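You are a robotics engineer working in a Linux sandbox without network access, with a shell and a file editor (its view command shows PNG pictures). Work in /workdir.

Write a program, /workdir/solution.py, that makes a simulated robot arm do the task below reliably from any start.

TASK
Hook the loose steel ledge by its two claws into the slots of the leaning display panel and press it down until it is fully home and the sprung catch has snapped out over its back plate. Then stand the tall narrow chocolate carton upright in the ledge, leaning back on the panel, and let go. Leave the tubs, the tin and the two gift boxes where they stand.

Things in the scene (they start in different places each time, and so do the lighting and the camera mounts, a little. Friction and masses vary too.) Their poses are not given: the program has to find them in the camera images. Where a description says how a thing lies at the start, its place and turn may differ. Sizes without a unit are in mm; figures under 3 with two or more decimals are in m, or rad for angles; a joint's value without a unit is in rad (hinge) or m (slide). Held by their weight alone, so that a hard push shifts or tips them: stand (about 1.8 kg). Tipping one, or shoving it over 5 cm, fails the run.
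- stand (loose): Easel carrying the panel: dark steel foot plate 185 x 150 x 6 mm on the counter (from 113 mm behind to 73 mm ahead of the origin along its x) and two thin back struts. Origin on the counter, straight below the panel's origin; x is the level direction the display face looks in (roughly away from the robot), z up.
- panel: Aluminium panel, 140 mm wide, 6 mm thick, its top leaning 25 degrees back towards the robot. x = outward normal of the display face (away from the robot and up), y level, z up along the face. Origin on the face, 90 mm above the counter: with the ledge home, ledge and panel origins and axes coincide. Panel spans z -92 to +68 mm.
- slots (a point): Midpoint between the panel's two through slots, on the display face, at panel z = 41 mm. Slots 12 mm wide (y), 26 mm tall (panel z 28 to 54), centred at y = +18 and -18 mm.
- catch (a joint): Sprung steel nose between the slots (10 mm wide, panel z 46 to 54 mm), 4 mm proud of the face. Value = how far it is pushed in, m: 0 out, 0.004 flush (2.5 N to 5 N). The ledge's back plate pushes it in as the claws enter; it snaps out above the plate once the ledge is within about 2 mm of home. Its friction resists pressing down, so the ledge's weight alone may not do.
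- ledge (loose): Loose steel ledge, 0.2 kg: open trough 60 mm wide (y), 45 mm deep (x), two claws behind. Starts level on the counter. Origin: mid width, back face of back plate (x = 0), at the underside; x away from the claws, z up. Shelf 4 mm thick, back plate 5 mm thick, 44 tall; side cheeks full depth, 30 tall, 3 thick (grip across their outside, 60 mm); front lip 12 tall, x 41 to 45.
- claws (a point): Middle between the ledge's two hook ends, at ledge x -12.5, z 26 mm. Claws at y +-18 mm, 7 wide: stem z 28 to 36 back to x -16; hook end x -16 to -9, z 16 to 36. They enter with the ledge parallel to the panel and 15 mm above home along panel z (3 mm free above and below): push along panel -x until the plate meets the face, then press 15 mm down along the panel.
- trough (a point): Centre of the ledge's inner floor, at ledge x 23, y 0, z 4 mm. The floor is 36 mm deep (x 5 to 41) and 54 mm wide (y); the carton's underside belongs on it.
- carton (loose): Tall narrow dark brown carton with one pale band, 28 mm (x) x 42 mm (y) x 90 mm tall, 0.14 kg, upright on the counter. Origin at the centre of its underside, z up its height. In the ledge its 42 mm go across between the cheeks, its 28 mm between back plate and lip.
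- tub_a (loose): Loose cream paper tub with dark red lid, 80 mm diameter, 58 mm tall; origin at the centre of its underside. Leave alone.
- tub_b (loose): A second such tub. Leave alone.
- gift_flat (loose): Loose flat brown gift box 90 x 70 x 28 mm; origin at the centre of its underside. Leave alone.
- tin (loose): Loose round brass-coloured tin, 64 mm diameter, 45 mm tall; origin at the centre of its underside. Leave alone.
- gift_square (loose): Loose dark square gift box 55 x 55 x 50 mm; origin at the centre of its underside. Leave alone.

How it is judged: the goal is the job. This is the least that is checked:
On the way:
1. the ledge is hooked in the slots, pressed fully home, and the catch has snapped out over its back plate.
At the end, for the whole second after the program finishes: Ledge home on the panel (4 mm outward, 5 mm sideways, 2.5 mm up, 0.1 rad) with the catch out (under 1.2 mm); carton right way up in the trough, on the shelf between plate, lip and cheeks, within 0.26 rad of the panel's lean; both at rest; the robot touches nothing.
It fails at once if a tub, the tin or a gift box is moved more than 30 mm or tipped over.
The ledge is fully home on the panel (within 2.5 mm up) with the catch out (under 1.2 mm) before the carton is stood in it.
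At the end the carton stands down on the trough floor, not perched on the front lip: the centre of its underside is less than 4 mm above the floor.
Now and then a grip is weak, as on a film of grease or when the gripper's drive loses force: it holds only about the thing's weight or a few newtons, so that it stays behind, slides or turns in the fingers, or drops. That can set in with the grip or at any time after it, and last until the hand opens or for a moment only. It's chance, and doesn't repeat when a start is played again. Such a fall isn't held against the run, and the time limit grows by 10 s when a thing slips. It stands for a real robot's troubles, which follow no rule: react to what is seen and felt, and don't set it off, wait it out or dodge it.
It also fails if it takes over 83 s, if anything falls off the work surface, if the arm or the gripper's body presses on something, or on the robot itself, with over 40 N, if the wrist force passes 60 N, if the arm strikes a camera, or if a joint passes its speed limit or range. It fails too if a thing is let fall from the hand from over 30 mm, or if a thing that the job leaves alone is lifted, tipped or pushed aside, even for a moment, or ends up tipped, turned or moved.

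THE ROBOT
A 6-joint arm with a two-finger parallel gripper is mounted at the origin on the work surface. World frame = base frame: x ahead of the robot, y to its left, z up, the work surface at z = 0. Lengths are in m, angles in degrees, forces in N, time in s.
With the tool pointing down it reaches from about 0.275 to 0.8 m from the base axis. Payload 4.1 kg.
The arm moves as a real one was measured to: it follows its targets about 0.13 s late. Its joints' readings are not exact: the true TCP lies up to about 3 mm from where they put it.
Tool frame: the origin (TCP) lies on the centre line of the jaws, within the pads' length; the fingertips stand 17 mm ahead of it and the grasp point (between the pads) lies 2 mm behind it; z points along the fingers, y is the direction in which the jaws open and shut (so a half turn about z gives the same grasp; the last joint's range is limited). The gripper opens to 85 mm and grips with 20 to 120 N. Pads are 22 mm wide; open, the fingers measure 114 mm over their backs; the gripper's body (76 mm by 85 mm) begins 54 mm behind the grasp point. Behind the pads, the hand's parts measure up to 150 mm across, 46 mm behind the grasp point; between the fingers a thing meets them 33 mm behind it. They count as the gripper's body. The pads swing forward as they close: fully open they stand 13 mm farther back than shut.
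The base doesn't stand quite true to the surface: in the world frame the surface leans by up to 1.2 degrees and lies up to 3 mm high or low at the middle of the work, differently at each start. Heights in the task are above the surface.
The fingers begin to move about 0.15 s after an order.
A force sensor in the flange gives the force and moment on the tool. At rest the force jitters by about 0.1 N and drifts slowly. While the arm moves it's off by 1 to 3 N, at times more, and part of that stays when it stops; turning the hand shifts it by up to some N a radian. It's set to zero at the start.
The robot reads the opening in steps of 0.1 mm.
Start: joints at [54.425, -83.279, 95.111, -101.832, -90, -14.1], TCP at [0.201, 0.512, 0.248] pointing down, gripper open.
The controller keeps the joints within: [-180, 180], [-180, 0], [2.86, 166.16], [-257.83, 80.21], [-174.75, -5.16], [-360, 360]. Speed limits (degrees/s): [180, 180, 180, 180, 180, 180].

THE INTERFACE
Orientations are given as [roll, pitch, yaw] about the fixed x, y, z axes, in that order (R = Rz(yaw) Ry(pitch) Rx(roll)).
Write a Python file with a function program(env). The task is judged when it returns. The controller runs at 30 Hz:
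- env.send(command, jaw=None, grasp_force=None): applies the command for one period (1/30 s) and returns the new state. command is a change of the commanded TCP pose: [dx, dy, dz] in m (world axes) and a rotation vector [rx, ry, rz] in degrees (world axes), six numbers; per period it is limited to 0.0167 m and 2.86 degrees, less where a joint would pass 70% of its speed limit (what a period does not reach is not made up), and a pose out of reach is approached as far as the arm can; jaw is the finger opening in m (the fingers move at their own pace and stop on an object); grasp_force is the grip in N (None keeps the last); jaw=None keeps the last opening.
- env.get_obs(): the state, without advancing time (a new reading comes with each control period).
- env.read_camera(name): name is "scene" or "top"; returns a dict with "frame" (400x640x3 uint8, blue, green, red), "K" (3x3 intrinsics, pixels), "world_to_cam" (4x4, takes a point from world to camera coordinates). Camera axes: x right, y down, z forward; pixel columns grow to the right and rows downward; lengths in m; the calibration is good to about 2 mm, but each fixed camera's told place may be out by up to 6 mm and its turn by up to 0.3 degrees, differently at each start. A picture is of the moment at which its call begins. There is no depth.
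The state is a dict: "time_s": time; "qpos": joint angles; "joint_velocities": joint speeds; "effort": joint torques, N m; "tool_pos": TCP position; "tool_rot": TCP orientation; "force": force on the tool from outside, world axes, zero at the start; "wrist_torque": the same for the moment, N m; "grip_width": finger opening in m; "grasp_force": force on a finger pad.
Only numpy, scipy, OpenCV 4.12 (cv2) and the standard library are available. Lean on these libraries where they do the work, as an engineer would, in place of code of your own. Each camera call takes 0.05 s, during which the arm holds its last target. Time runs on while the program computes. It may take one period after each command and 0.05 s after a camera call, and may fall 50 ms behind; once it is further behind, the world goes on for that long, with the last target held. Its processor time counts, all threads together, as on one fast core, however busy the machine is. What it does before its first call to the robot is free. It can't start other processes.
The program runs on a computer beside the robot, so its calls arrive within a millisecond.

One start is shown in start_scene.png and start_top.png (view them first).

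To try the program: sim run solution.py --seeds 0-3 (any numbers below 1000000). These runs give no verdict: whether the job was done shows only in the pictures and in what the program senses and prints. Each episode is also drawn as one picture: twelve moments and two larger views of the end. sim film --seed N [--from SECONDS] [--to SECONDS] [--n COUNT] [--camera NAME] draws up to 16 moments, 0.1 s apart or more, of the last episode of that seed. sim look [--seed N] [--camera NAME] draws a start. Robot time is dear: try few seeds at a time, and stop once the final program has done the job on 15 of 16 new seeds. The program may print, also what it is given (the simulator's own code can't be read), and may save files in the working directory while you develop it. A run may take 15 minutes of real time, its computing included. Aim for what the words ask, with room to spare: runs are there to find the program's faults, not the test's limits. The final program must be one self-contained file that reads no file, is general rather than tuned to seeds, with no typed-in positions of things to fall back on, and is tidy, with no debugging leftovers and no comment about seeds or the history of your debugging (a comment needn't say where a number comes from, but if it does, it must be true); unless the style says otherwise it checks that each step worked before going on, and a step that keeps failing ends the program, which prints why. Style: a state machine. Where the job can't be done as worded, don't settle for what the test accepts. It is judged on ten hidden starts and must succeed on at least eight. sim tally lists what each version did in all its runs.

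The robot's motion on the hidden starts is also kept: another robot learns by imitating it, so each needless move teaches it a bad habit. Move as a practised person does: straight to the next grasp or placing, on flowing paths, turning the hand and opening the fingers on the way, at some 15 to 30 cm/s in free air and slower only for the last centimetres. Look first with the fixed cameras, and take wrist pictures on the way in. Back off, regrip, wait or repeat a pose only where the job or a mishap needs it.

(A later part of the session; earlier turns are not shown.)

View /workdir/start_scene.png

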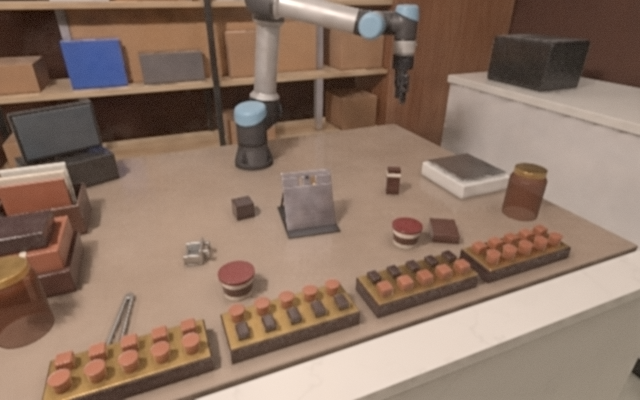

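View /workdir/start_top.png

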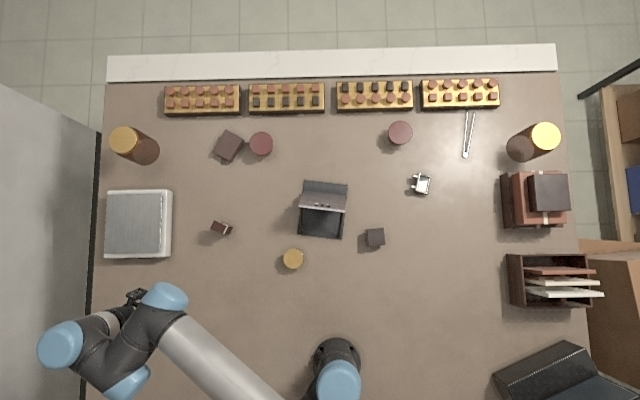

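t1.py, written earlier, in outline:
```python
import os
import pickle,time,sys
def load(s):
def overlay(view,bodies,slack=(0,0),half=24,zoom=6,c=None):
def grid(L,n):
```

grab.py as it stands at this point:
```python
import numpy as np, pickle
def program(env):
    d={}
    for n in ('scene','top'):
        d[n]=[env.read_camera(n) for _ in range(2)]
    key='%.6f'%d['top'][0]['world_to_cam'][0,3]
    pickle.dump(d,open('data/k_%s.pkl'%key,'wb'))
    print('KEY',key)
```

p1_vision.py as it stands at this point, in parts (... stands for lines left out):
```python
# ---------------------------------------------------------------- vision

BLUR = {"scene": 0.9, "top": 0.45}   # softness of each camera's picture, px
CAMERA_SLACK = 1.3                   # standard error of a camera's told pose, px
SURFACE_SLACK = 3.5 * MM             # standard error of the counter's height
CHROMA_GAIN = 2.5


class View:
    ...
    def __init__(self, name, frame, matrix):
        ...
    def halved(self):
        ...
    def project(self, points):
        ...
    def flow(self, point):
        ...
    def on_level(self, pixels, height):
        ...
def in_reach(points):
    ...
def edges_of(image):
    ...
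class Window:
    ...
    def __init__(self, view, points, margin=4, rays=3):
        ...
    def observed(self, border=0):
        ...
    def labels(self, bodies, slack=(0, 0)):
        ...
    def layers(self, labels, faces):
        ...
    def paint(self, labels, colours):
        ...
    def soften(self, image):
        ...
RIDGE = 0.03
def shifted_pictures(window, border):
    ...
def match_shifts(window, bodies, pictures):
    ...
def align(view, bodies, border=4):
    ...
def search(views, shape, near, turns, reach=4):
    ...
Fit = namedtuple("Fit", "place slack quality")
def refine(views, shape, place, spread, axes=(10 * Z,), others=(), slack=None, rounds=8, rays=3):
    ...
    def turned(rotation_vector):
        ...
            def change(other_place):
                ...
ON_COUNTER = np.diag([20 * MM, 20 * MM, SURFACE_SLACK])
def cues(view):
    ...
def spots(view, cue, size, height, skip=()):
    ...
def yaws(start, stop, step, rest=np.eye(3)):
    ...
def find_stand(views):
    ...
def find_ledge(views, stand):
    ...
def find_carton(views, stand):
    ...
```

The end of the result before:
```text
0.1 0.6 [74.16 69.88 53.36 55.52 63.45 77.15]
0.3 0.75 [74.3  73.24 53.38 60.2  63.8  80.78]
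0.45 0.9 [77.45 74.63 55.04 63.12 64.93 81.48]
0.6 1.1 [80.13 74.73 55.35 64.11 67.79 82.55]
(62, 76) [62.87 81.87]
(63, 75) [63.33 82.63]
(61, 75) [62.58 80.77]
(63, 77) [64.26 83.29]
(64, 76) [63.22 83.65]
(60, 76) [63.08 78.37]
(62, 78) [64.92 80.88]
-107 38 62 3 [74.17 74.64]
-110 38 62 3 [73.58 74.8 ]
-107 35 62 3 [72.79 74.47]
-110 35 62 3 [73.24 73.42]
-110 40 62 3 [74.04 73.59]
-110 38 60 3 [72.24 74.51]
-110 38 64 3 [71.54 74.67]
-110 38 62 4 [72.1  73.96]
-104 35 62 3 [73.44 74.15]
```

```bash
cd /workdir; sed -i 's/BLUR = {"scene": 0.9, "top": 0.45}/BLUR = {"scene": 1.0, "top": 0.6}/' p1_vision.py; sed -i 's/(62, 76))/(64, 77))/' p0_head.py
cat > p2_arm.py <<'E'
# ---------------------------------------------------------------- motion

PERIOD = 1 / 30
FREE_SPEED = 0.29      # m/s
TURN_SPEED = 80.0      # degrees/s
ACCELERATION = 0.7     # m/s^2


class Arm:
    """Keeps the commanded tool pose and turns paths into controller commands."""

    def __init__(self, env):
        self.env = env
        self.state = env.get_obs()
        self.target = self.tool
        self.jaw, self.grip = None, None

    @property
    def tool(self):
        rotation = Rotation.from_euler("xyz", self.state["tool_rot"], degrees=True)
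        return pose(self.state["tool_pos"], rotation.as_matrix())

    @property
    def force(self):
        return np.array(self.state["force"])

    def view(self, name):
        shot = self.env.read_camera(name)
        return View(name, shot["frame"], np.asarray(shot["K"]) @ np.asarray(shot["world_to_cam"])[:3])

    def step(self, target):
        command = np.r_[target[:3, 3] - self.target[:3, 3], rotation_between(self.target, target)]
        self.target = target
        self.state = self.env.send(command, jaw=self.jaw, grasp_force=self.grip)

    def hold(self, periods):
        for _ in range(periods):
            self.step(self.target)

    def glide(self, vias, goal, straight=(0.0, 0.0), rounding=20 * MM, speed=FREE_SPEED):
        """Move through rounded via points to `goal`, turning all but the `straight` first and last stretch."""
        corners = np.array([self.target[:3, 3], *vias, goal[:3, 3]])
        marks = np.r_[0, np.cumsum(np.linalg.norm(np.diff(corners, axis=0), axis=1) + 1e-6)]
        along, pitch = np.linspace(0, marks[-1], 400, retstep=True)
        points = np.column_stack([np.interp(along, marks, c) for c in corners.T])
        mirrored = np.pad(points, ((399, 399), (0, 0)), "reflect", reflect_type="odd")
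        points = ndimage.gaussian_filter1d(mirrored, min(rounding / pitch, 99), axis=0)[399:-399]
        share = np.clip((along - straight[0]) / max(marks[-1] - sum(straight), pitch), 0, 1)
        share = ndimage.gaussian_filter1d(np.pad(share, 60, "reflect", reflect_type="odd"), 14)[60:-60]
        twist = rotation_between(self.target, goal)
        # Pace by whichever takes longer, moving or turning, and ease in and out.
        lengths = np.maximum(np.linalg.norm(np.diff(points, axis=0), axis=1) + 1e-9,
                             np.diff(share) * np.linalg.norm(twist) * speed / TURN_SPEED)
        done = np.cumsum(lengths) - lengths / 2
        pace = np.minimum(speed, np.sqrt(2 * ACCELERATION * np.minimum(done, 0.6 * (lengths.sum() - done))))
        times = np.r_[0, np.cumsum(lengths / pace)]
        start = self.target[:3, :3]
        for t in np.linspace(0, times[-1], int(times[-1] / PERIOD) + 2)[1:]:
            position = [np.interp(t, times, c) for c in points.T]
            self.step(pose(position, turn(twist, np.interp(t, times, share)) @ start))

E
cat > harness.py <<'E'

import pickle as _pk
class _Rec:
    def __init__(s,env): s.e=env;s.log=[];s.pics=[];s.c=np.zeros(6);s.notes=[]
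    def get_obs(s): return s.e.get_obs()
    def send(s,c,jaw=None,grasp_force=None):
        o=s.e.send(c,jaw=jaw,grasp_force=grasp_force);s.c=s.c+c;s.log.append(dict(o,cmd=s.c,jaw=jaw));return o
    def read_camera(s,n):
        o=s.e.get_obs();r=s.e.read_camera(n);s.pics.append((n,r,o));return r
_program=program
REC=[]
def program(env):
    r=_Rec(env);REC.append(r)
    try:_program(r)
    finally:
        key='%.6f'%[p for p in r.pics if p[0]=='top'][0][1]['world_to_cam'][0,3]
        _pk.dump((r.log,r.pics,r.notes),open('data/k_%s.pkl'%key,'wb'));print('KEY',key)
E
cat > run.sh <<'E'
# usage: run.sh main.py seeds
cat p0_head.py p1_vision.py p2_arm.py $1 harness.py > dev.py
sim run dev.py --seeds $2 $3 > last.txt; grep -v KEY last.txt
awk '/^seed/{s=$2; sub(":","",s)} /KEY/{print "mv data/k_"$2".pkl data/r"s".pkl"}' last.txt | sh
E
cat > x1.py <<'E'
def program(env):
    np.set_printoptions(precision=2,suppress=True,linewidth=200)
    arm=Arm(env);V=[arm.view('top'),arm.view('scene')]
    st=find_stand(V);le=find_ledge(V,st.place)
    panel=st.place@STAND_TO_PANEL
    G=pose((23*MM,0,22*MM),turn(Y,12)@turn(X,180))
    opts=[G,G@pose(rotation=turn(Z,180))]
    G=min(opts,key=lambda g:np.linalg.norm(rotation_between(arm.target,le.place@g)))
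    REC[0].notes.append((st.place,st.slack,le.place,G))
    g=le.place@G
    arm.jaw=0.082;arm.grip=80
    arm.glide([g[:3,3]+Z*0.17],g,(0,0.1),rounding=0.035)
    arm.hold(8);print('t',arm.state['time_s'],(arm.tool-arm.target)[:3,3]*1e3,rotation_between(arm.tool,arm.target),arm.force)
    arm.view('scene')
    arm.jaw=0.04;arm.hold(20);print(arm.state['grip_width'],arm.force)
    arm.view('scene')
    goal=panel@shift(32,0,15)@G
    a=g[:3,3].copy();a[2]=0.215;b=(panel@shift(55,0,15)@G)[:3,3];b[2]=0.215
    arm.glide([a,b],goal,(0.05,0.05))
    arm.hold(10);print('t',arm.state['time_s'],(arm.tool-arm.target)[:3,3]*1e3,rotation_between(arm.tool,arm.target),arm.force)
    arm.view('scene');arm.view('top')
    f0=arm.force;R=panel[:3,:3]
    for i in range(120):
        arm.step(moved(arm.target,-R[:,0]*0.012*PERIOD))
        if np.linalg.norm(arm.force-f0)>6:break
    arm.hold(10);arm.view('scene')
    print((inv(panel)@arm.tool@inv(G))[:3,3]*1e3,(arm.force-f0)@R)
    if (inv(panel)@arm.tool@inv(G))[0,3]<0.008:
        for i in range(70):
            arm.step(moved(arm.target,-R[:,2]*0.012*PERIOD))
            if (arm.force-f0)@R[:,2]>9:break
        arm.hold(10);arm.view('scene')
        print((inv(panel)@arm.tool@inv(G))[:3,3]*1e3,(arm.force-f0)@R)
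        arm.jaw=0.08;arm.hold(15);arm.glide([],moved(arm.target,-arm.target[:3,2]*0.1));arm.hold(5);arm.view('scene');arm.view('top')
E
time sh run.sh x1.py 1-3; ls pics
```

```text
seed 1: ran (16.52 s, 0.33 s of it while the program computed)
  peaks (forces smoothed over 0.04 s; joint_speed as a share of its limit): {'wrist_N': 26.56, 'joint_speed': 0.33}
  printed:
    t 4.9583 [-0.03  0.02  0.05] [-0.01 -0.01  0.  ] [1.08 0.53 0.32]
    0.058755999999999996 [ 2.51 -0.03  6.33]
    t 8.625 [-0.13  0.02 -0.27] [-0.01 -0.04  0.  ] [-1.53  6.89 -1.14]
    [ 4.23  0.07 15.08] [11.79 -1.39 -5.42]
    [ 4.61 -0.19 -3.69] [ 0.6   4.99 28.21]
seed 2: ran (11.95 s, 0.33 s of it while the program computed)
  peaks (forces smoothed over 0.04 s; joint_speed as a share of its limit): {'wrist_N': 13.57, 'joint_speed': 0.53}
  printed:
    t 4.7333 [-0.02  0.01  0.05] [-0.01 -0.01  0.  ] [0.86 0.44 1.05]
    0.058164 [-0.3   1.58  6.69]
    t 8.2 [-0.12  0.03 -0.24] [-0.01 -0.04  0.  ] [-1.31 -0.78 -1.09]
    [ 9.68 -0.08 15.29] [10.31 -0.09 -3.65]
seed 3: ran (11.59 s, 0.31 s of it while the program computed)
  peaks (forces smoothed over 0.04 s; joint_speed as a share of its limit): {'wrist_N': 14.0, 'joint_speed': 0.31}
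  printed:
    t 4.875 [-0.02  0.01  0.04] [-0.   -0.01 -0.  ] [-0.14  0.2  -0.42]
    0.05846 [0.38 0.96 4.1 ]
    t 8.075 [-0.09  0.02 -0.24] [-0.01 -0.03  0.  ] [ 0.58 -1.69 -1.74]
    [12.26 -0.04 15.2 ] [10.82 -0.84 -4.01]
seed 1 drawn, picture: /workdir/pics/film_39_1.png
seed 2 drawn, picture: /workdir/pics/film_39_2.png
seed 3 drawn, picture: /workdir/pics/film_39_3.png
3 run
film_39_1.png
film_39_2.png
film_39_3.png
look_1.png
look_2.png
look_3.png

real	0m14.527s
user	0m0.039s
sys	0m0.009s
```

View /workdir/pics/film_39_1.png

```bash
cd /workdir; cat > t3.py <<'E'
from t1 import *
def rec(s):
    log,pics,notes=pickle.load(open(f'data/r{s}.pkl','rb'))
    return log,[(View(n,r['frame'],r['K']@r['world_to_cam'][:3]),o) for n,r,o in pics],notes
def tool(o): return pose(o['tool_pos'],Rotation.from_euler('xyz',o['tool_rot'],degrees=True).as_matrix())
def crop(v,c,h=40,z=6):
    u=v.project(c).astype(int)
    return cv2.resize(cv2.warpAffine(v.frame,np.c_[np.eye(2),h-u].astype(float),(2*h,2*h)),None,fx=z,fy=z,interpolation=cv2.INTER_CUBIC)
if __name__=='__main__':
  o=[]
  for s in (1,2,3):
    log,P,N=rec(s);st,sl,le,G=N[0];panel=st@STAND_TO_PANEL
    for i in (2,3,4,6): o.append(crop(P[i][0],P[i][1]['tool_pos']+Z*0.01))
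    if s<3:
      print('seed',s)
      for l in log[120::1]:
        if l['time_s']>8.0 or int(l['time_s']*30)%3==0: print('%.2f'%l['time_s'],(inv(panel)@tool(l)@inv(G))[:3,3]*1e3,l['force']@panel[:3,:3],l['wrist_torque']@panel[:3,:3],round(l['grip_width']*1e3,1),round(l['grasp_force'],1)) if (l['time_s']>10 and l['time_s']<13.2 or int(l['time_s']*30)%4==0) else 0
  cv2.imwrite('T.png',grid(o,4))
E
python3 t3.py
```

View /workdir/T.png

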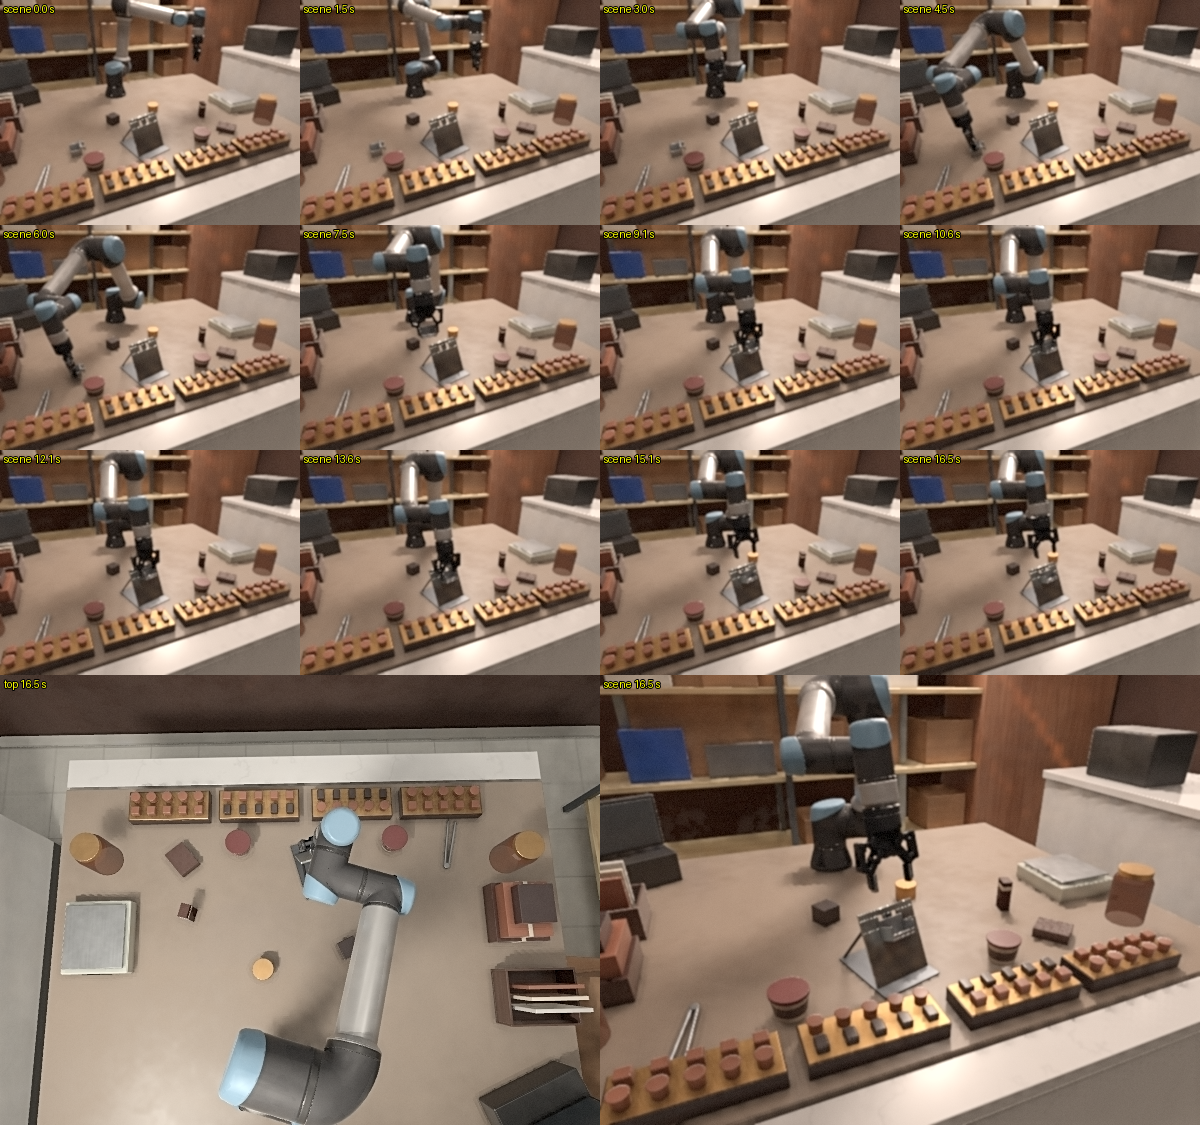

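```text
seed 1
4.83 [-179.5  -243.29  -16.9 ] [ 1.88  1.02 -1.04] [-0.31  0.08  0.12] 82.0 0.0
5.21 [-179.71 -243.42  -17.58] [ 1.79  0.06 -0.16] [-0.3   0.08  0.11] 76.4 0.0
5.61 [-179.21 -243.85  -17.1 ] [ 4.51 -0.91  4.96] [-0.28 -0.03  0.06] 58.8 87.0
6.03 [-173.71 -243.     -3.37] [ 0.14 -0.03 -4.39] [-0.47  0.14  0.18] 58.8 85.9
6.42 [-137.74 -243.01   87.01] [ 3.3   2.62 -3.67] [-0.38  0.11  0.14] 58.8 85.8
6.83 [ -86.16 -212.43  152.99] [-0.23  3.24 -3.7 ] [-0.23  0.13  0.07] 58.8 85.8
7.22 [ -24.4  -129.62  124.33] [-0.76  3.21 -4.16] [-0.11  0.2  -0.01] 58.8 85.8
7.62 [ 39.82 -48.01  93.38] [-1.23  5.77 -1.86] [-0.03  0.3  -0.08] 58.8 85.8
8.03 [53.71 -0.06 41.99] [-0.46  9.36 -1.23] [ 0.02  0.44 -0.12] 58.8 85.8
8.16 [42.24  0.2  27.44] [ 0.5   6.73 -2.94] [-0.01  0.46 -0.12] 58.8 85.8
8.29 [34.91  0.13 18.63] [-0.86  7.42 -0.31] [ 0.    0.49 -0.11] 58.8 85.8
8.43 [32.14  0.08 15.29] [-0.93  7.27 -1.68] [ 0.01  0.46 -0.13] 58.8 85.8
8.56 [31.79  0.06 14.84] [-0.62  7.18 -1.25] [ 0.    0.45 -0.12] 58.8 85.8
8.82 [31.58  0.06 14.8 ] [-0.52  7.12 -0.84] [-0.01  0.43 -0.13] 58.8 85.8
8.96 [30.31  0.06 14.79] [-1.    7.77 -1.5 ] [-0.    0.43 -0.13] 58.8 85.8
9.09 [28.74  0.06 14.79] [-0.19  6.76 -1.91] [-0.    0.44 -0.12] 58.8 85.8
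9.22 [27.16  0.06 14.8 ] [ 0.79  7.2  -1.5 ] [-0.01  0.44 -0.12] 58.8 85.8
9.36 [25.56  0.06 14.8 ] [-0.3   7.18 -1.42] [-0.01  0.44 -0.13] 58.8 85.8
9.49 [23.96  0.06 14.8 ] [-0.05  7.3  -2.16] [-0.    0.44 -0.12] 58.8 85.8
9.62 [22.36  0.06 14.8 ] [ 0.42  7.11 -0.9 ] [ 0.    0.43 -0.12] 58.8 85.8
9.76 [20.76  0.06 14.8 ] [ 0.06  7.4  -0.95] [-0.01  0.44 -0.14] 58.8 85.8
9.89 [19.16  0.06 14.8 ] [-0.4   7.11 -1.76] [-0.    0.43 -0.12] 58.8 85.8
10.03 [17.56  0.06 14.8 ] [-0.36  7.04 -1.83] [-0.    0.43 -0.12] 58.8 85.8
10.06 [17.16  0.07 14.8 ] [ 0.31  7.23 -1.71] [-0.01  0.44 -0.11] 58.8 85.8
10.09 [16.76  0.07 14.8 ] [ 0.48  7.02 -1.93] [ 0.    0.43 -0.12] 58.8 85.8
10.12 [16.36  0.06 14.8 ] [ 0.46  7.13 -1.03] [-0.    0.44 -0.11] 58.8 85.8
10.16 [15.96  0.07 14.81] [ 0.27  6.47 -1.22] [-0.    0.44 -0.11] 58.8 85.8
10.19 [15.56  0.06 14.81] [ 1.04  7.45 -1.65] [-0.01  0.43 -0.12] 58.8 85.8
10.22 [15.15  0.07 14.8 ] [ 0.23  6.66 -2.07] [-0.    0.43 -0.11] 58.8 85.8
10.26 [14.76  0.06 14.81] [ 0.5   6.93 -1.8 ] [-0.    0.43 -0.11] 58.8 85.8
10.29 [14.36  0.06 14.81] [ 0.72  6.5  -2.06] [-0.    0.43 -0.11] 58.8 85.8
10.32 [13.95  0.07 14.8 ] [ 0.35  6.66 -1.31] [-0.    0.44 -0.12] 58.8 85.8
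10.36 [13.56  0.06 14.8 ] [ 0.32  6.97 -1.74] [-0.    0.43 -0.12] 58.8 85.8
10.39 [13.16  0.06 14.81] [ 0.01  6.98 -1.77] [-0.    0.43 -0.11] 58.8 85.8
10.43 [12.77  0.06 14.81] [ 0.38  7.27 -1.25] [ 0.    0.44 -0.13] 58.8 85.8
10.46 [12.36  0.06 14.81] [ 0.63  7.43 -1.48] [-0.    0.43 -0.13] 58.8 85.8
10.49 [11.96  0.06 14.81] [ 0.64  7.36 -1.59] [ 0.    0.44 -0.13] 58.8 85.8
10.53 [11.55  0.06 14.81] [ 0.02  7.46 -1.49] [ 0.    0.43 -0.13] 58.8 85.8
10.56 [11.16  0.08 14.8 ] [-0.09  7.26 -2.18] [-0.    0.43 -0.12] 58.8 85.8
10.59 [10.76  0.06 14.81] [ 0.26  7.3  -2.2 ] [-0.01  0.42 -0.12] 58.8 85.8
10.62 [10.36  0.06 14.81] [ 0.35  6.74 -2.85] [-0.    0.43 -0.12] 58.8 85.8
10.66 [ 9.95  0.06 14.81] [ 0.12  7.23 -1.62] [-0.    0.43 -0.12] 58.8 85.8
10.69 [ 9.56  0.07 14.81] [-0.21  6.82 -1.99] [-0.    0.43 -0.12] 58.8 85.8
10.72 [ 9.16  0.06 14.81] [-0.13  6.71 -2.23] [ 0.    0.43 -0.12] 58.8 85.8
10.76 [ 8.76  0.06 14.81] [-0.44  7.1  -2.11] [ 0.    0.43 -0.11] 58.8 85.8
10.79 [ 8.37  0.06 14.81] [ 2.1   7.04 -1.79] [-0.02  0.   -0.11] 58.8 85.8
10.82 [ 8.13  0.07 14.84] [ 2.92  7.43 -3.13] [-0.05 -0.31 -0.1 ] 58.8 85.9
10.86 [ 7.81  0.07 14.85] [ 3.63  7.35 -3.33] [-0.08 -0.36 -0.1 ] 58.8 86.0
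10.89 [ 7.43  0.08 14.85] [ 3.59  7.06 -3.8 ] [-0.08 -0.41 -0.09] 58.8 86.0
10.93 [ 7.05  0.07 14.84] [ 3.47  6.57 -4.  ] [-0.09 -0.5  -0.08] 58.8 86.0
10.96 [ 6.69  0.08 14.85] [ 4.08  7.16 -3.67] [-0.1  -0.56 -0.08] 58.8 86.0
10.99 [ 6.31  0.08 14.85] [ 4.35  6.53 -4.3 ] [-0.1  -0.63 -0.09] 58.8 86.0
11.03 [ 5.93  0.08 14.86] [ 4.4   6.94 -4.34] [-0.12 -0.71 -0.08] 58.8 86.1
11.06 [ 5.56  0.07 14.85] [ 4.31  7.13 -4.28] [-0.13 -0.79 -0.09] 58.8 86.1
11.09 [ 5.17  0.08 14.85] [ 4.31  6.59 -4.47] [-0.14 -0.84 -0.07] 58.8 86.1
11.12 [ 4.8   0.08 14.86] [ 4.96  6.69 -5.4 ] [-0.15 -0.92 -0.06] 58.8 86.1
11.16 [ 4.43  0.09 14.86] [ 5.39  6.1  -5.21] [-0.22 -1.26 -0.1 ] 58.8 86.1
11.19 [ 4.35  0.07 14.91] [10.04  6.17 -7.02] [-0.31 -2.33 -0.14] 58.8 86.5
11.22 [ 4.3   0.08 14.95] [10.41  5.59 -6.89] [-0.28 -2.51 -0.15] 58.8 86.4
11.26 [ 4.27  0.08 14.99] [11.27  5.74 -6.8 ] [-0.28 -2.61 -0.17] 58.8 86.4
11.29 [ 4.26  0.07 15.03] [11.5   5.24 -6.91] [-0.28 -2.67 -0.18] 58.8 86.4
11.32 [ 4.24  0.08 15.05] [11.6   5.33 -6.98] [-0.28 -2.72 -0.18] 58.8 86.4
11.36 [ 4.24  0.07 15.06] [11.73  5.57 -6.66] [-0.27 -2.72 -0.19] 58.8 86.4
11.39 [ 4.23  0.07 15.07] [11.87  5.48 -7.1 ] [-0.28 -2.73 -0.18] 58.8 86.4
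11.43 [ 4.22  0.07 15.07] [11.96  5.64 -7.11] [-0.29 -2.74 -0.19] 58.8 86.4
11.46 [ 4.23  0.07 15.08] [11.66  5.65 -6.67] [-0.29 -2.75 -0.17] 58.8 86.4
11.54 [ 4.22  0.08 15.07] [11.53  5.73 -6.76] [-0.28 -2.74 -0.18] 58.8 86.4
11.57 [ 4.24  0.08 15.03] [11.81  5.34 -6.68] [-0.25 -2.74 -0.19] 58.8 86.4
11.61 [ 4.29  0.11 14.91] [11.84  6.01 -5.81] [-0.19 -2.81 -0.22] 58.8 86.4
11.64 [ 4.37  0.14 14.71] [11.12  6.81 -0.72] [ 0.2  -2.18 -0.3 ] 58.8 87.1
11.68 [ 4.39  0.11 14.57] [8.99 7.49 3.36] [ 0.38 -1.45 -0.31] 58.8 87.1
11.71 [ 4.39  0.07 14.38] [8.02 7.54 3.81] [ 0.33 -1.22 -0.28] 58.8 87.2
11.74 [ 4.41  0.04 14.1 ] [8.53 7.49 3.81] [ 0.26 -1.2  -0.26] 58.8 87.2
11.78 [ 4.41 -0.   13.78] [7.94 7.83 3.55] [ 0.21 -1.19 -0.24] 58.8 87.2
11.81 [ 4.41 -0.04 13.42] [7.45 7.5  3.96] [ 0.17 -1.18 -0.22] 58.8 87.3
11.84 [ 4.41 -0.06 13.04] [7.71 6.4  5.1 ] [ 0.13 -1.17 -0.2 ] 58.8 87.3
11.88 [ 4.42 -0.08 12.65] [7.77 6.91 4.5 ] [ 0.09 -1.17 -0.21] 58.8 87.3
11.91 [ 4.42 -0.09 12.26] [8.18 7.26 4.48] [ 0.08 -1.19 -0.21] 58.8 87.3
11.94 [ 4.43 -0.11 11.88] [8.15 6.51 4.55] [ 0.07 -1.18 -0.2 ] 58.8 87.3
11.97 [ 4.42 -0.12 11.47] [8.03 6.35 4.69] [ 0.06 -1.18 -0.19] 58.8 87.3
12.01 [ 4.42 -0.12 11.07] [8.43 6.09 4.26] [ 0.05 -1.17 -0.19] 58.8 87.3
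12.04 [ 4.42 -0.13 10.67] [8.67 6.36 4.37] [ 0.05 -1.17 -0.19] 58.8 87.3
12.07 [ 4.42 -0.14 10.28] [8.27 6.82 4.16] [ 0.05 -1.16 -0.18] 58.8 87.3
12.11 [ 4.43 -0.14  9.88] [7.82 6.65 4.32] [ 0.03 -1.17 -0.2 ] 58.8 87.3
12.14 [ 4.43 -0.14  9.48] [7.98 7.18 4.39] [ 0.03 -1.17 -0.18] 58.8 87.3
12.18 [ 4.43 -0.16  9.09] [7.83 7.09 4.44] [ 0.03 -1.18 -0.18] 58.8 87.3
12.21 [ 4.43 -0.16  8.69] [8.4  7.41 4.84] [ 0.02 -1.18 -0.19] 58.8 87.3
12.24 [ 4.43 -0.15  8.28] [8.27 7.41 5.19] [ 0.03 -1.16 -0.19] 58.8 87.3
12.28 [ 4.43 -0.16  7.89] [8.06 7.25 4.67] [ 0.03 -1.16 -0.19] 58.8 87.3
12.31 [ 4.43 -0.16  7.48] [8.42 7.21 5.01] [ 0.02 -1.16 -0.18] 58.8 87.3
12.34 [ 4.43 -0.15  7.09] [8.26 6.48 4.58] [ 0.02 -1.17 -0.19] 58.8 87.3
12.38 [ 4.44 -0.16  6.69] [7.61 6.71 4.7 ] [ 0.03 -1.16 -0.19] 58.8 87.3
12.41 [ 4.43 -0.16  6.29] [7.92 6.9  5.51] [ 0.01 -1.16 -0.19] 58.8 87.3
12.44 [ 4.43 -0.16  5.89] [8.27 6.61 5.62] [ 0.03 -1.15 -0.19] 58.8 87.3
12.47 [ 4.44 -0.17  5.5 ] [8.13 7.27 5.44] [ 0.02 -1.15 -0.2 ] 58.8 87.3
12.51 [ 4.44 -0.16  5.09] [8.44 7.56 6.05] [ 0.04 -1.15 -0.2 ] 58.8 87.3
12.54 [ 4.44 -0.16  4.69] [8.03 7.39 5.44] [ 0.02 -1.15 -0.19] 58.8 87.3
12.57 [ 4.44 -0.16  4.29] [8.55 7.67 5.65] [ 0.02 -1.16 -0.2 ] 58.8 87.4
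12.61 [ 4.43 -0.16  3.89] [8.44 7.87 5.4 ] [ 0.02 -1.15 -0.21] 58.8 87.4
12.64 [ 4.44 -0.16  3.49] [8.23 7.78 5.52] [ 0.03 -1.15 -0.21] 58.8 87.4
12.68 [ 4.44 -0.17  3.09] [8.91 7.94 5.78] [ 0.02 -1.17 -0.21] 58.8 87.4
12.71 [ 4.45 -0.16  2.7 ] [8.42 7.15 5.85] [ 0.02 -1.16 -0.2 ] 58.8 87.4
12.74 [ 4.44 -0.17  2.29] [7.92 7.07 5.88] [ 0.02 -1.16 -0.2 ] 58.8 87.4
12.78 [ 4.45 -0.16  1.89] [7.76 7.43 5.19] [ 0.03 -1.16 -0.19] 58.8 87.4
12.81 [ 4.45 -0.16  1.49] [7.79 7.69 4.8 ] [ 0.02 -1.18 -0.19] 58.8 87.4
12.84 [ 4.45 -0.16  1.1 ] [8.6  7.28 4.35] [ 0.02 -1.18 -0.18] 58.8 87.4
12.88 [ 4.45 -0.16  0.69] [8.38 7.41 4.33] [ 0.01 -1.19 -0.2 ] 58.8 87.4
12.91 [ 4.46 -0.16  0.3 ] [8.56 7.02 3.97] [ 0.02 -1.21 -0.18] 58.8 87.4
12.94 [ 4.45 -0.16 -0.11] [8.68 7.3  4.37] [ 0.01 -1.19 -0.19] 58.8 87.4
12.97 [ 4.45 -0.16 -0.51] [8.83 6.76 4.6 ] [ 0.02 -1.2  -0.2 ] 58.8 87.4
13.01 [ 4.43 -0.14 -0.92] [7.94 6.07 4.77] [ 0.08 -1.23 -0.29] 58.8 87.4
13.04 [ 4.42 -0.14 -1.34] [8.18 6.94 4.94] [ 0.08 -1.24 -0.31] 58.8 87.5
13.07 [ 4.42 -0.13 -1.74] [8.16 7.74 4.55] [ 0.09 -1.25 -0.32] 58.8 87.5
13.11 [ 4.43 -0.13 -2.14] [8.22 7.64 4.58] [ 0.1  -1.25 -0.32] 58.8 87.5
13.14 [ 4.43 -0.12 -2.54] [8.31 7.36 4.87] [ 0.11 -1.26 -0.31] 58.8 87.5
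13.18 [ 4.44 -0.13 -2.93] [7.77 7.58 7.42] [ 0.22 -1.05 -0.33] 58.8 87.8
13.21 [ 4.47 -0.14 -3.2 ] [ 4.86  9.14 16.16] [ 0.77  0.25 -0.39] 58.8 88.6
13.34 [ 4.58 -0.19 -3.63] [ 0.65 12.03 26.69] [ 1.54  2.25 -0.49] 58.8 89.8
13.47 [ 4.61 -0.19 -3.68] [ 0.19 11.92 27.05] [ 1.59  2.34 -0.54] 58.8 89.8
13.62 [ 4.62 -0.18 -3.68] [ 0.89 12.06 26.88] [ 1.63  2.36 -0.56] 58.8 89.8
13.76 [ 4.57 -0.2  -3.75] [3.28 6.06 3.6 ] [-0.25  0.14 -0.04] 60.1 10.5
13.89 [ 3.24  0.   -5.29] [ 0.38  7.41 -0.22] [-0.    0.33 -0.13] 78.3 0.0
14.03 [ 3.2  -0.   -5.39] [ 0.55  7.23 -0.15] [-0.    0.33 -0.12] 80.1 0.0
14.16 [ 3.18  0.   -5.34] [0.69 7.87 0.24] [ 0.    0.34 -0.13] 80.1 0.0
14.29 [ 3.84  0.06 -1.4 ] [ 0.27  8.09 -0.05] [ 0.    0.33 -0.12] 80.1 0.0
14.43 [ 6.84  0.07 12.8 ] [ 0.47  7.1  -2.06] [-0.01  0.32 -0.12] 80.1 0.0
14.56 [12.26 -0.05 37.04] [ 0.19  8.83 -0.82] [-0.    0.32 -0.12] 80.1 0.0
14.69 [17.49 -0.12 60.75] [0.65 6.58 0.09] [-0.    0.33 -0.12] 80.1 0.0
14.82 [21.17 -0.11 78.11] [1.1  6.85 0.43] [ 0.01  0.34 -0.13] 80.1 0.0
14.96 [23.31 -0.08 88.4 ] [-0.17  6.41  0.13] [-0.01  0.34 -0.1 ] 80.1 0.0
15.09 [24.   -0.04 91.96] [0.31 6.41 0.42] [-0.    0.33 -0.11] 80.1 0.0
seed 2
4.82 [  11.74 -312.83 -102.76] [0.84 0.59 0.18] [ 0.3   0.1  -0.12] 82.0 0.0
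5.22 [  12.23 -312.89 -102.4 ] [1.23 1.58 6.61] [ 0.25  0.51 -0.19] 58.2 89.7
5.60 [  12.1  -312.8  -102.11] [-0.99  0.77 -2.33] [ 0.44  0.16 -0.2 ] 58.2 88.6
5.63 [  12.1  -312.71 -101.5 ] [-1.34  0.28 -2.36] [ 0.44  0.17 -0.2 ] 58.2 88.6
6.00 [  34.19 -312.14  -50.93] [-1.47 -0.2  -3.32] [ 0.42  0.15 -0.18] 58.2 88.6
6.03 [  37.58 -312.08  -42.62] [-2.24  1.17  0.18] [ 0.4   0.14 -0.18] 58.2 88.6
6.40 [  73.66 -306.18   52.84] [-1.38 -3.37 -0.8 ] [-0.02  0.11 -0.02] 58.2 88.6
6.43 [  76.13 -302.49   59.59] [ 0.23 -2.75 -1.18] [-0.11  0.12  0.01] 58.2 88.6
6.80 [  78.37 -203.22   73.12] [ 1.32  0.89 -3.3 ] [ 0.11  0.21 -0.07] 58.2 88.6
6.83 [  78.16 -193.04   72.92] [ 0.69 -1.26 -1.95] [ 0.09  0.2  -0.07] 58.2 88.6
7.20 [ 77.36 -80.15  69.9 ] [-1.37 -2.2  -1.83] [ 0.01  0.32 -0.05] 58.2 88.6
7.23 [ 77.43 -69.84  69.56] [-1.65 -2.16 -0.1 ] [ 0.02  0.33 -0.04] 58.2 88.6
7.60 [54.94 -1.24 40.72] [-1.26 -1.44 -0.79] [ 0.06  0.49 -0.02] 58.2 88.6
7.63 [51.47 -0.65 36.81] [-2.28 -1.34 -2.04] [ 0.03  0.49 -0.03] 58.2 88.6
8.00 [32.16  0.   15.33] [-1.52 -1.76 -1.05] [-0.02  0.48  0.01] 58.2 88.6
8.03 [31.96  0.   15.11] [-1.67 -1.38 -0.79] [-0.02  0.47 -0.01] 58.2 88.6
8.40 [31.58 -0.01 14.84] [-1.44 -1.09 -0.86] [-0.03  0.44 -0.  ] 58.2 88.6
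8.43 [31.34 -0.01 14.83] [-1.25 -1.49 -1.09] [-0.02  0.45 -0.  ] 58.2 88.6
8.67 [28.75 -0.01 14.84] [-1.5  -1.64 -1.3 ] [-0.01  0.46 -0.  ] 58.2 88.6
8.80 [27.15 -0.01 14.83] [-1.24 -2.07 -1.64] [-0.01  0.46  0.01] 58.2 88.6
8.83 [26.75 -0.01 14.83] [-1.27 -2.2  -1.07] [-0.02  0.45 -0.  ] 58.2 88.6
9.07 [23.95 -0.   14.84] [-1.8  -1.69 -1.51] [-0.02  0.45 -0.  ] 58.2 88.6
9.20 [22.36 -0.01 14.84] [-2.22 -1.62 -1.91] [-0.01  0.46 -0.  ] 58.2 88.6
9.23 [21.96 -0.   14.84] [-1.9  -1.65 -1.75] [-0.01  0.45 -0.01] 58.2 88.6
9.47 [19.16 -0.01 14.84] [-1.76 -1.55 -1.23] [-0.02  0.45 -0.01] 58.2 88.6
9.60 [17.56 -0.01 14.84] [-1.88 -2.07 -1.39] [-0.02  0.45 -0.01] 58.2 88.6
9.63 [17.16 -0.01 14.85] [-1.71 -1.74 -0.82] [-0.03  0.45 -0.  ] 58.2 88.6
9.87 [14.35 -0.   14.84] [-2.12 -1.2  -1.54] [-0.02  0.46 -0.  ] 58.2 88.6
10.00 [12.75 -0.   14.84] [-1.98 -1.67 -1.07] [-0.    0.46 -0.01] 58.2 88.6
10.03 [12.35 -0.01 14.84] [-1.93 -1.14 -0.53] [-0.02  0.45 -0.  ] 58.2 88.6
10.07 [11.96 -0.   14.85] [-1.82 -1.8  -1.21] [-0.01  0.46 -0.01] 58.2 88.6
10.10 [11.56 -0.   14.85] [-1.92 -1.5  -2.25] [ 0.    0.46 -0.01] 58.2 88.6
10.13 [11.15  0.   14.84] [-1.54 -1.96 -1.99] [ 0.    0.45 -0.  ] 58.2 88.6
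10.17 [10.76 -0.   14.85] [-1.71 -1.62 -1.71] [ 0.    0.45 -0.01] 58.2 88.6
10.20 [10.39 -0.01 14.85] [ 0.82 -1.7  -1.7 ] [ 0.02 -0.25  0.03] 58.2 88.6
10.23 [10.29 -0.01 14.93] [ 2.54 -1.89 -2.32] [ 0.07 -0.8   0.05] 58.2 88.7
10.27 [10.17 -0.01 15.01] [ 4.91 -1.58 -3.59] [ 0.12 -1.41  0.08] 58.2 88.7
10.30 [10.05 -0.02 15.09] [ 7.2  -1.19 -4.29] [ 0.15 -2.04  0.07] 58.2 88.7
10.33 [ 9.98 -0.02 15.17] [ 8.71 -0.71 -4.82] [ 0.18 -2.57  0.05] 58.2 88.6
10.37 [ 9.93 -0.03 15.23] [ 9.32 -0.87 -4.98] [ 0.2  -2.74  0.03] 58.2 88.6
10.40 [ 9.81 -0.05 15.25] [ 8.32 -1.05 -4.29] [ 0.12 -2.54  0.05] 58.2 88.6
10.43 [ 9.75 -0.06 15.26] [ 9.3  -1.02 -4.13] [ 0.14 -2.62  0.04] 58.2 88.6
10.47 [ 9.72 -0.07 15.27] [ 8.95 -1.21 -4.4 ] [ 0.13 -2.63  0.05] 58.2 88.6
10.50 [ 9.7  -0.07 15.28] [ 8.95 -1.06 -4.34] [ 0.14 -2.63  0.04] 58.2 88.6
10.53 [ 9.69 -0.08 15.29] [ 8.92 -1.23 -4.4 ] [ 0.15 -2.64  0.04] 58.2 88.6
10.57 [ 9.68 -0.08 15.28] [ 9.11 -1.08 -4.59] [ 0.16 -2.64  0.04] 58.2 88.6
10.60 [ 9.68 -0.08 15.29] [ 8.88 -1.18 -4.17] [ 0.15 -2.65  0.04] 58.2 88.6
```

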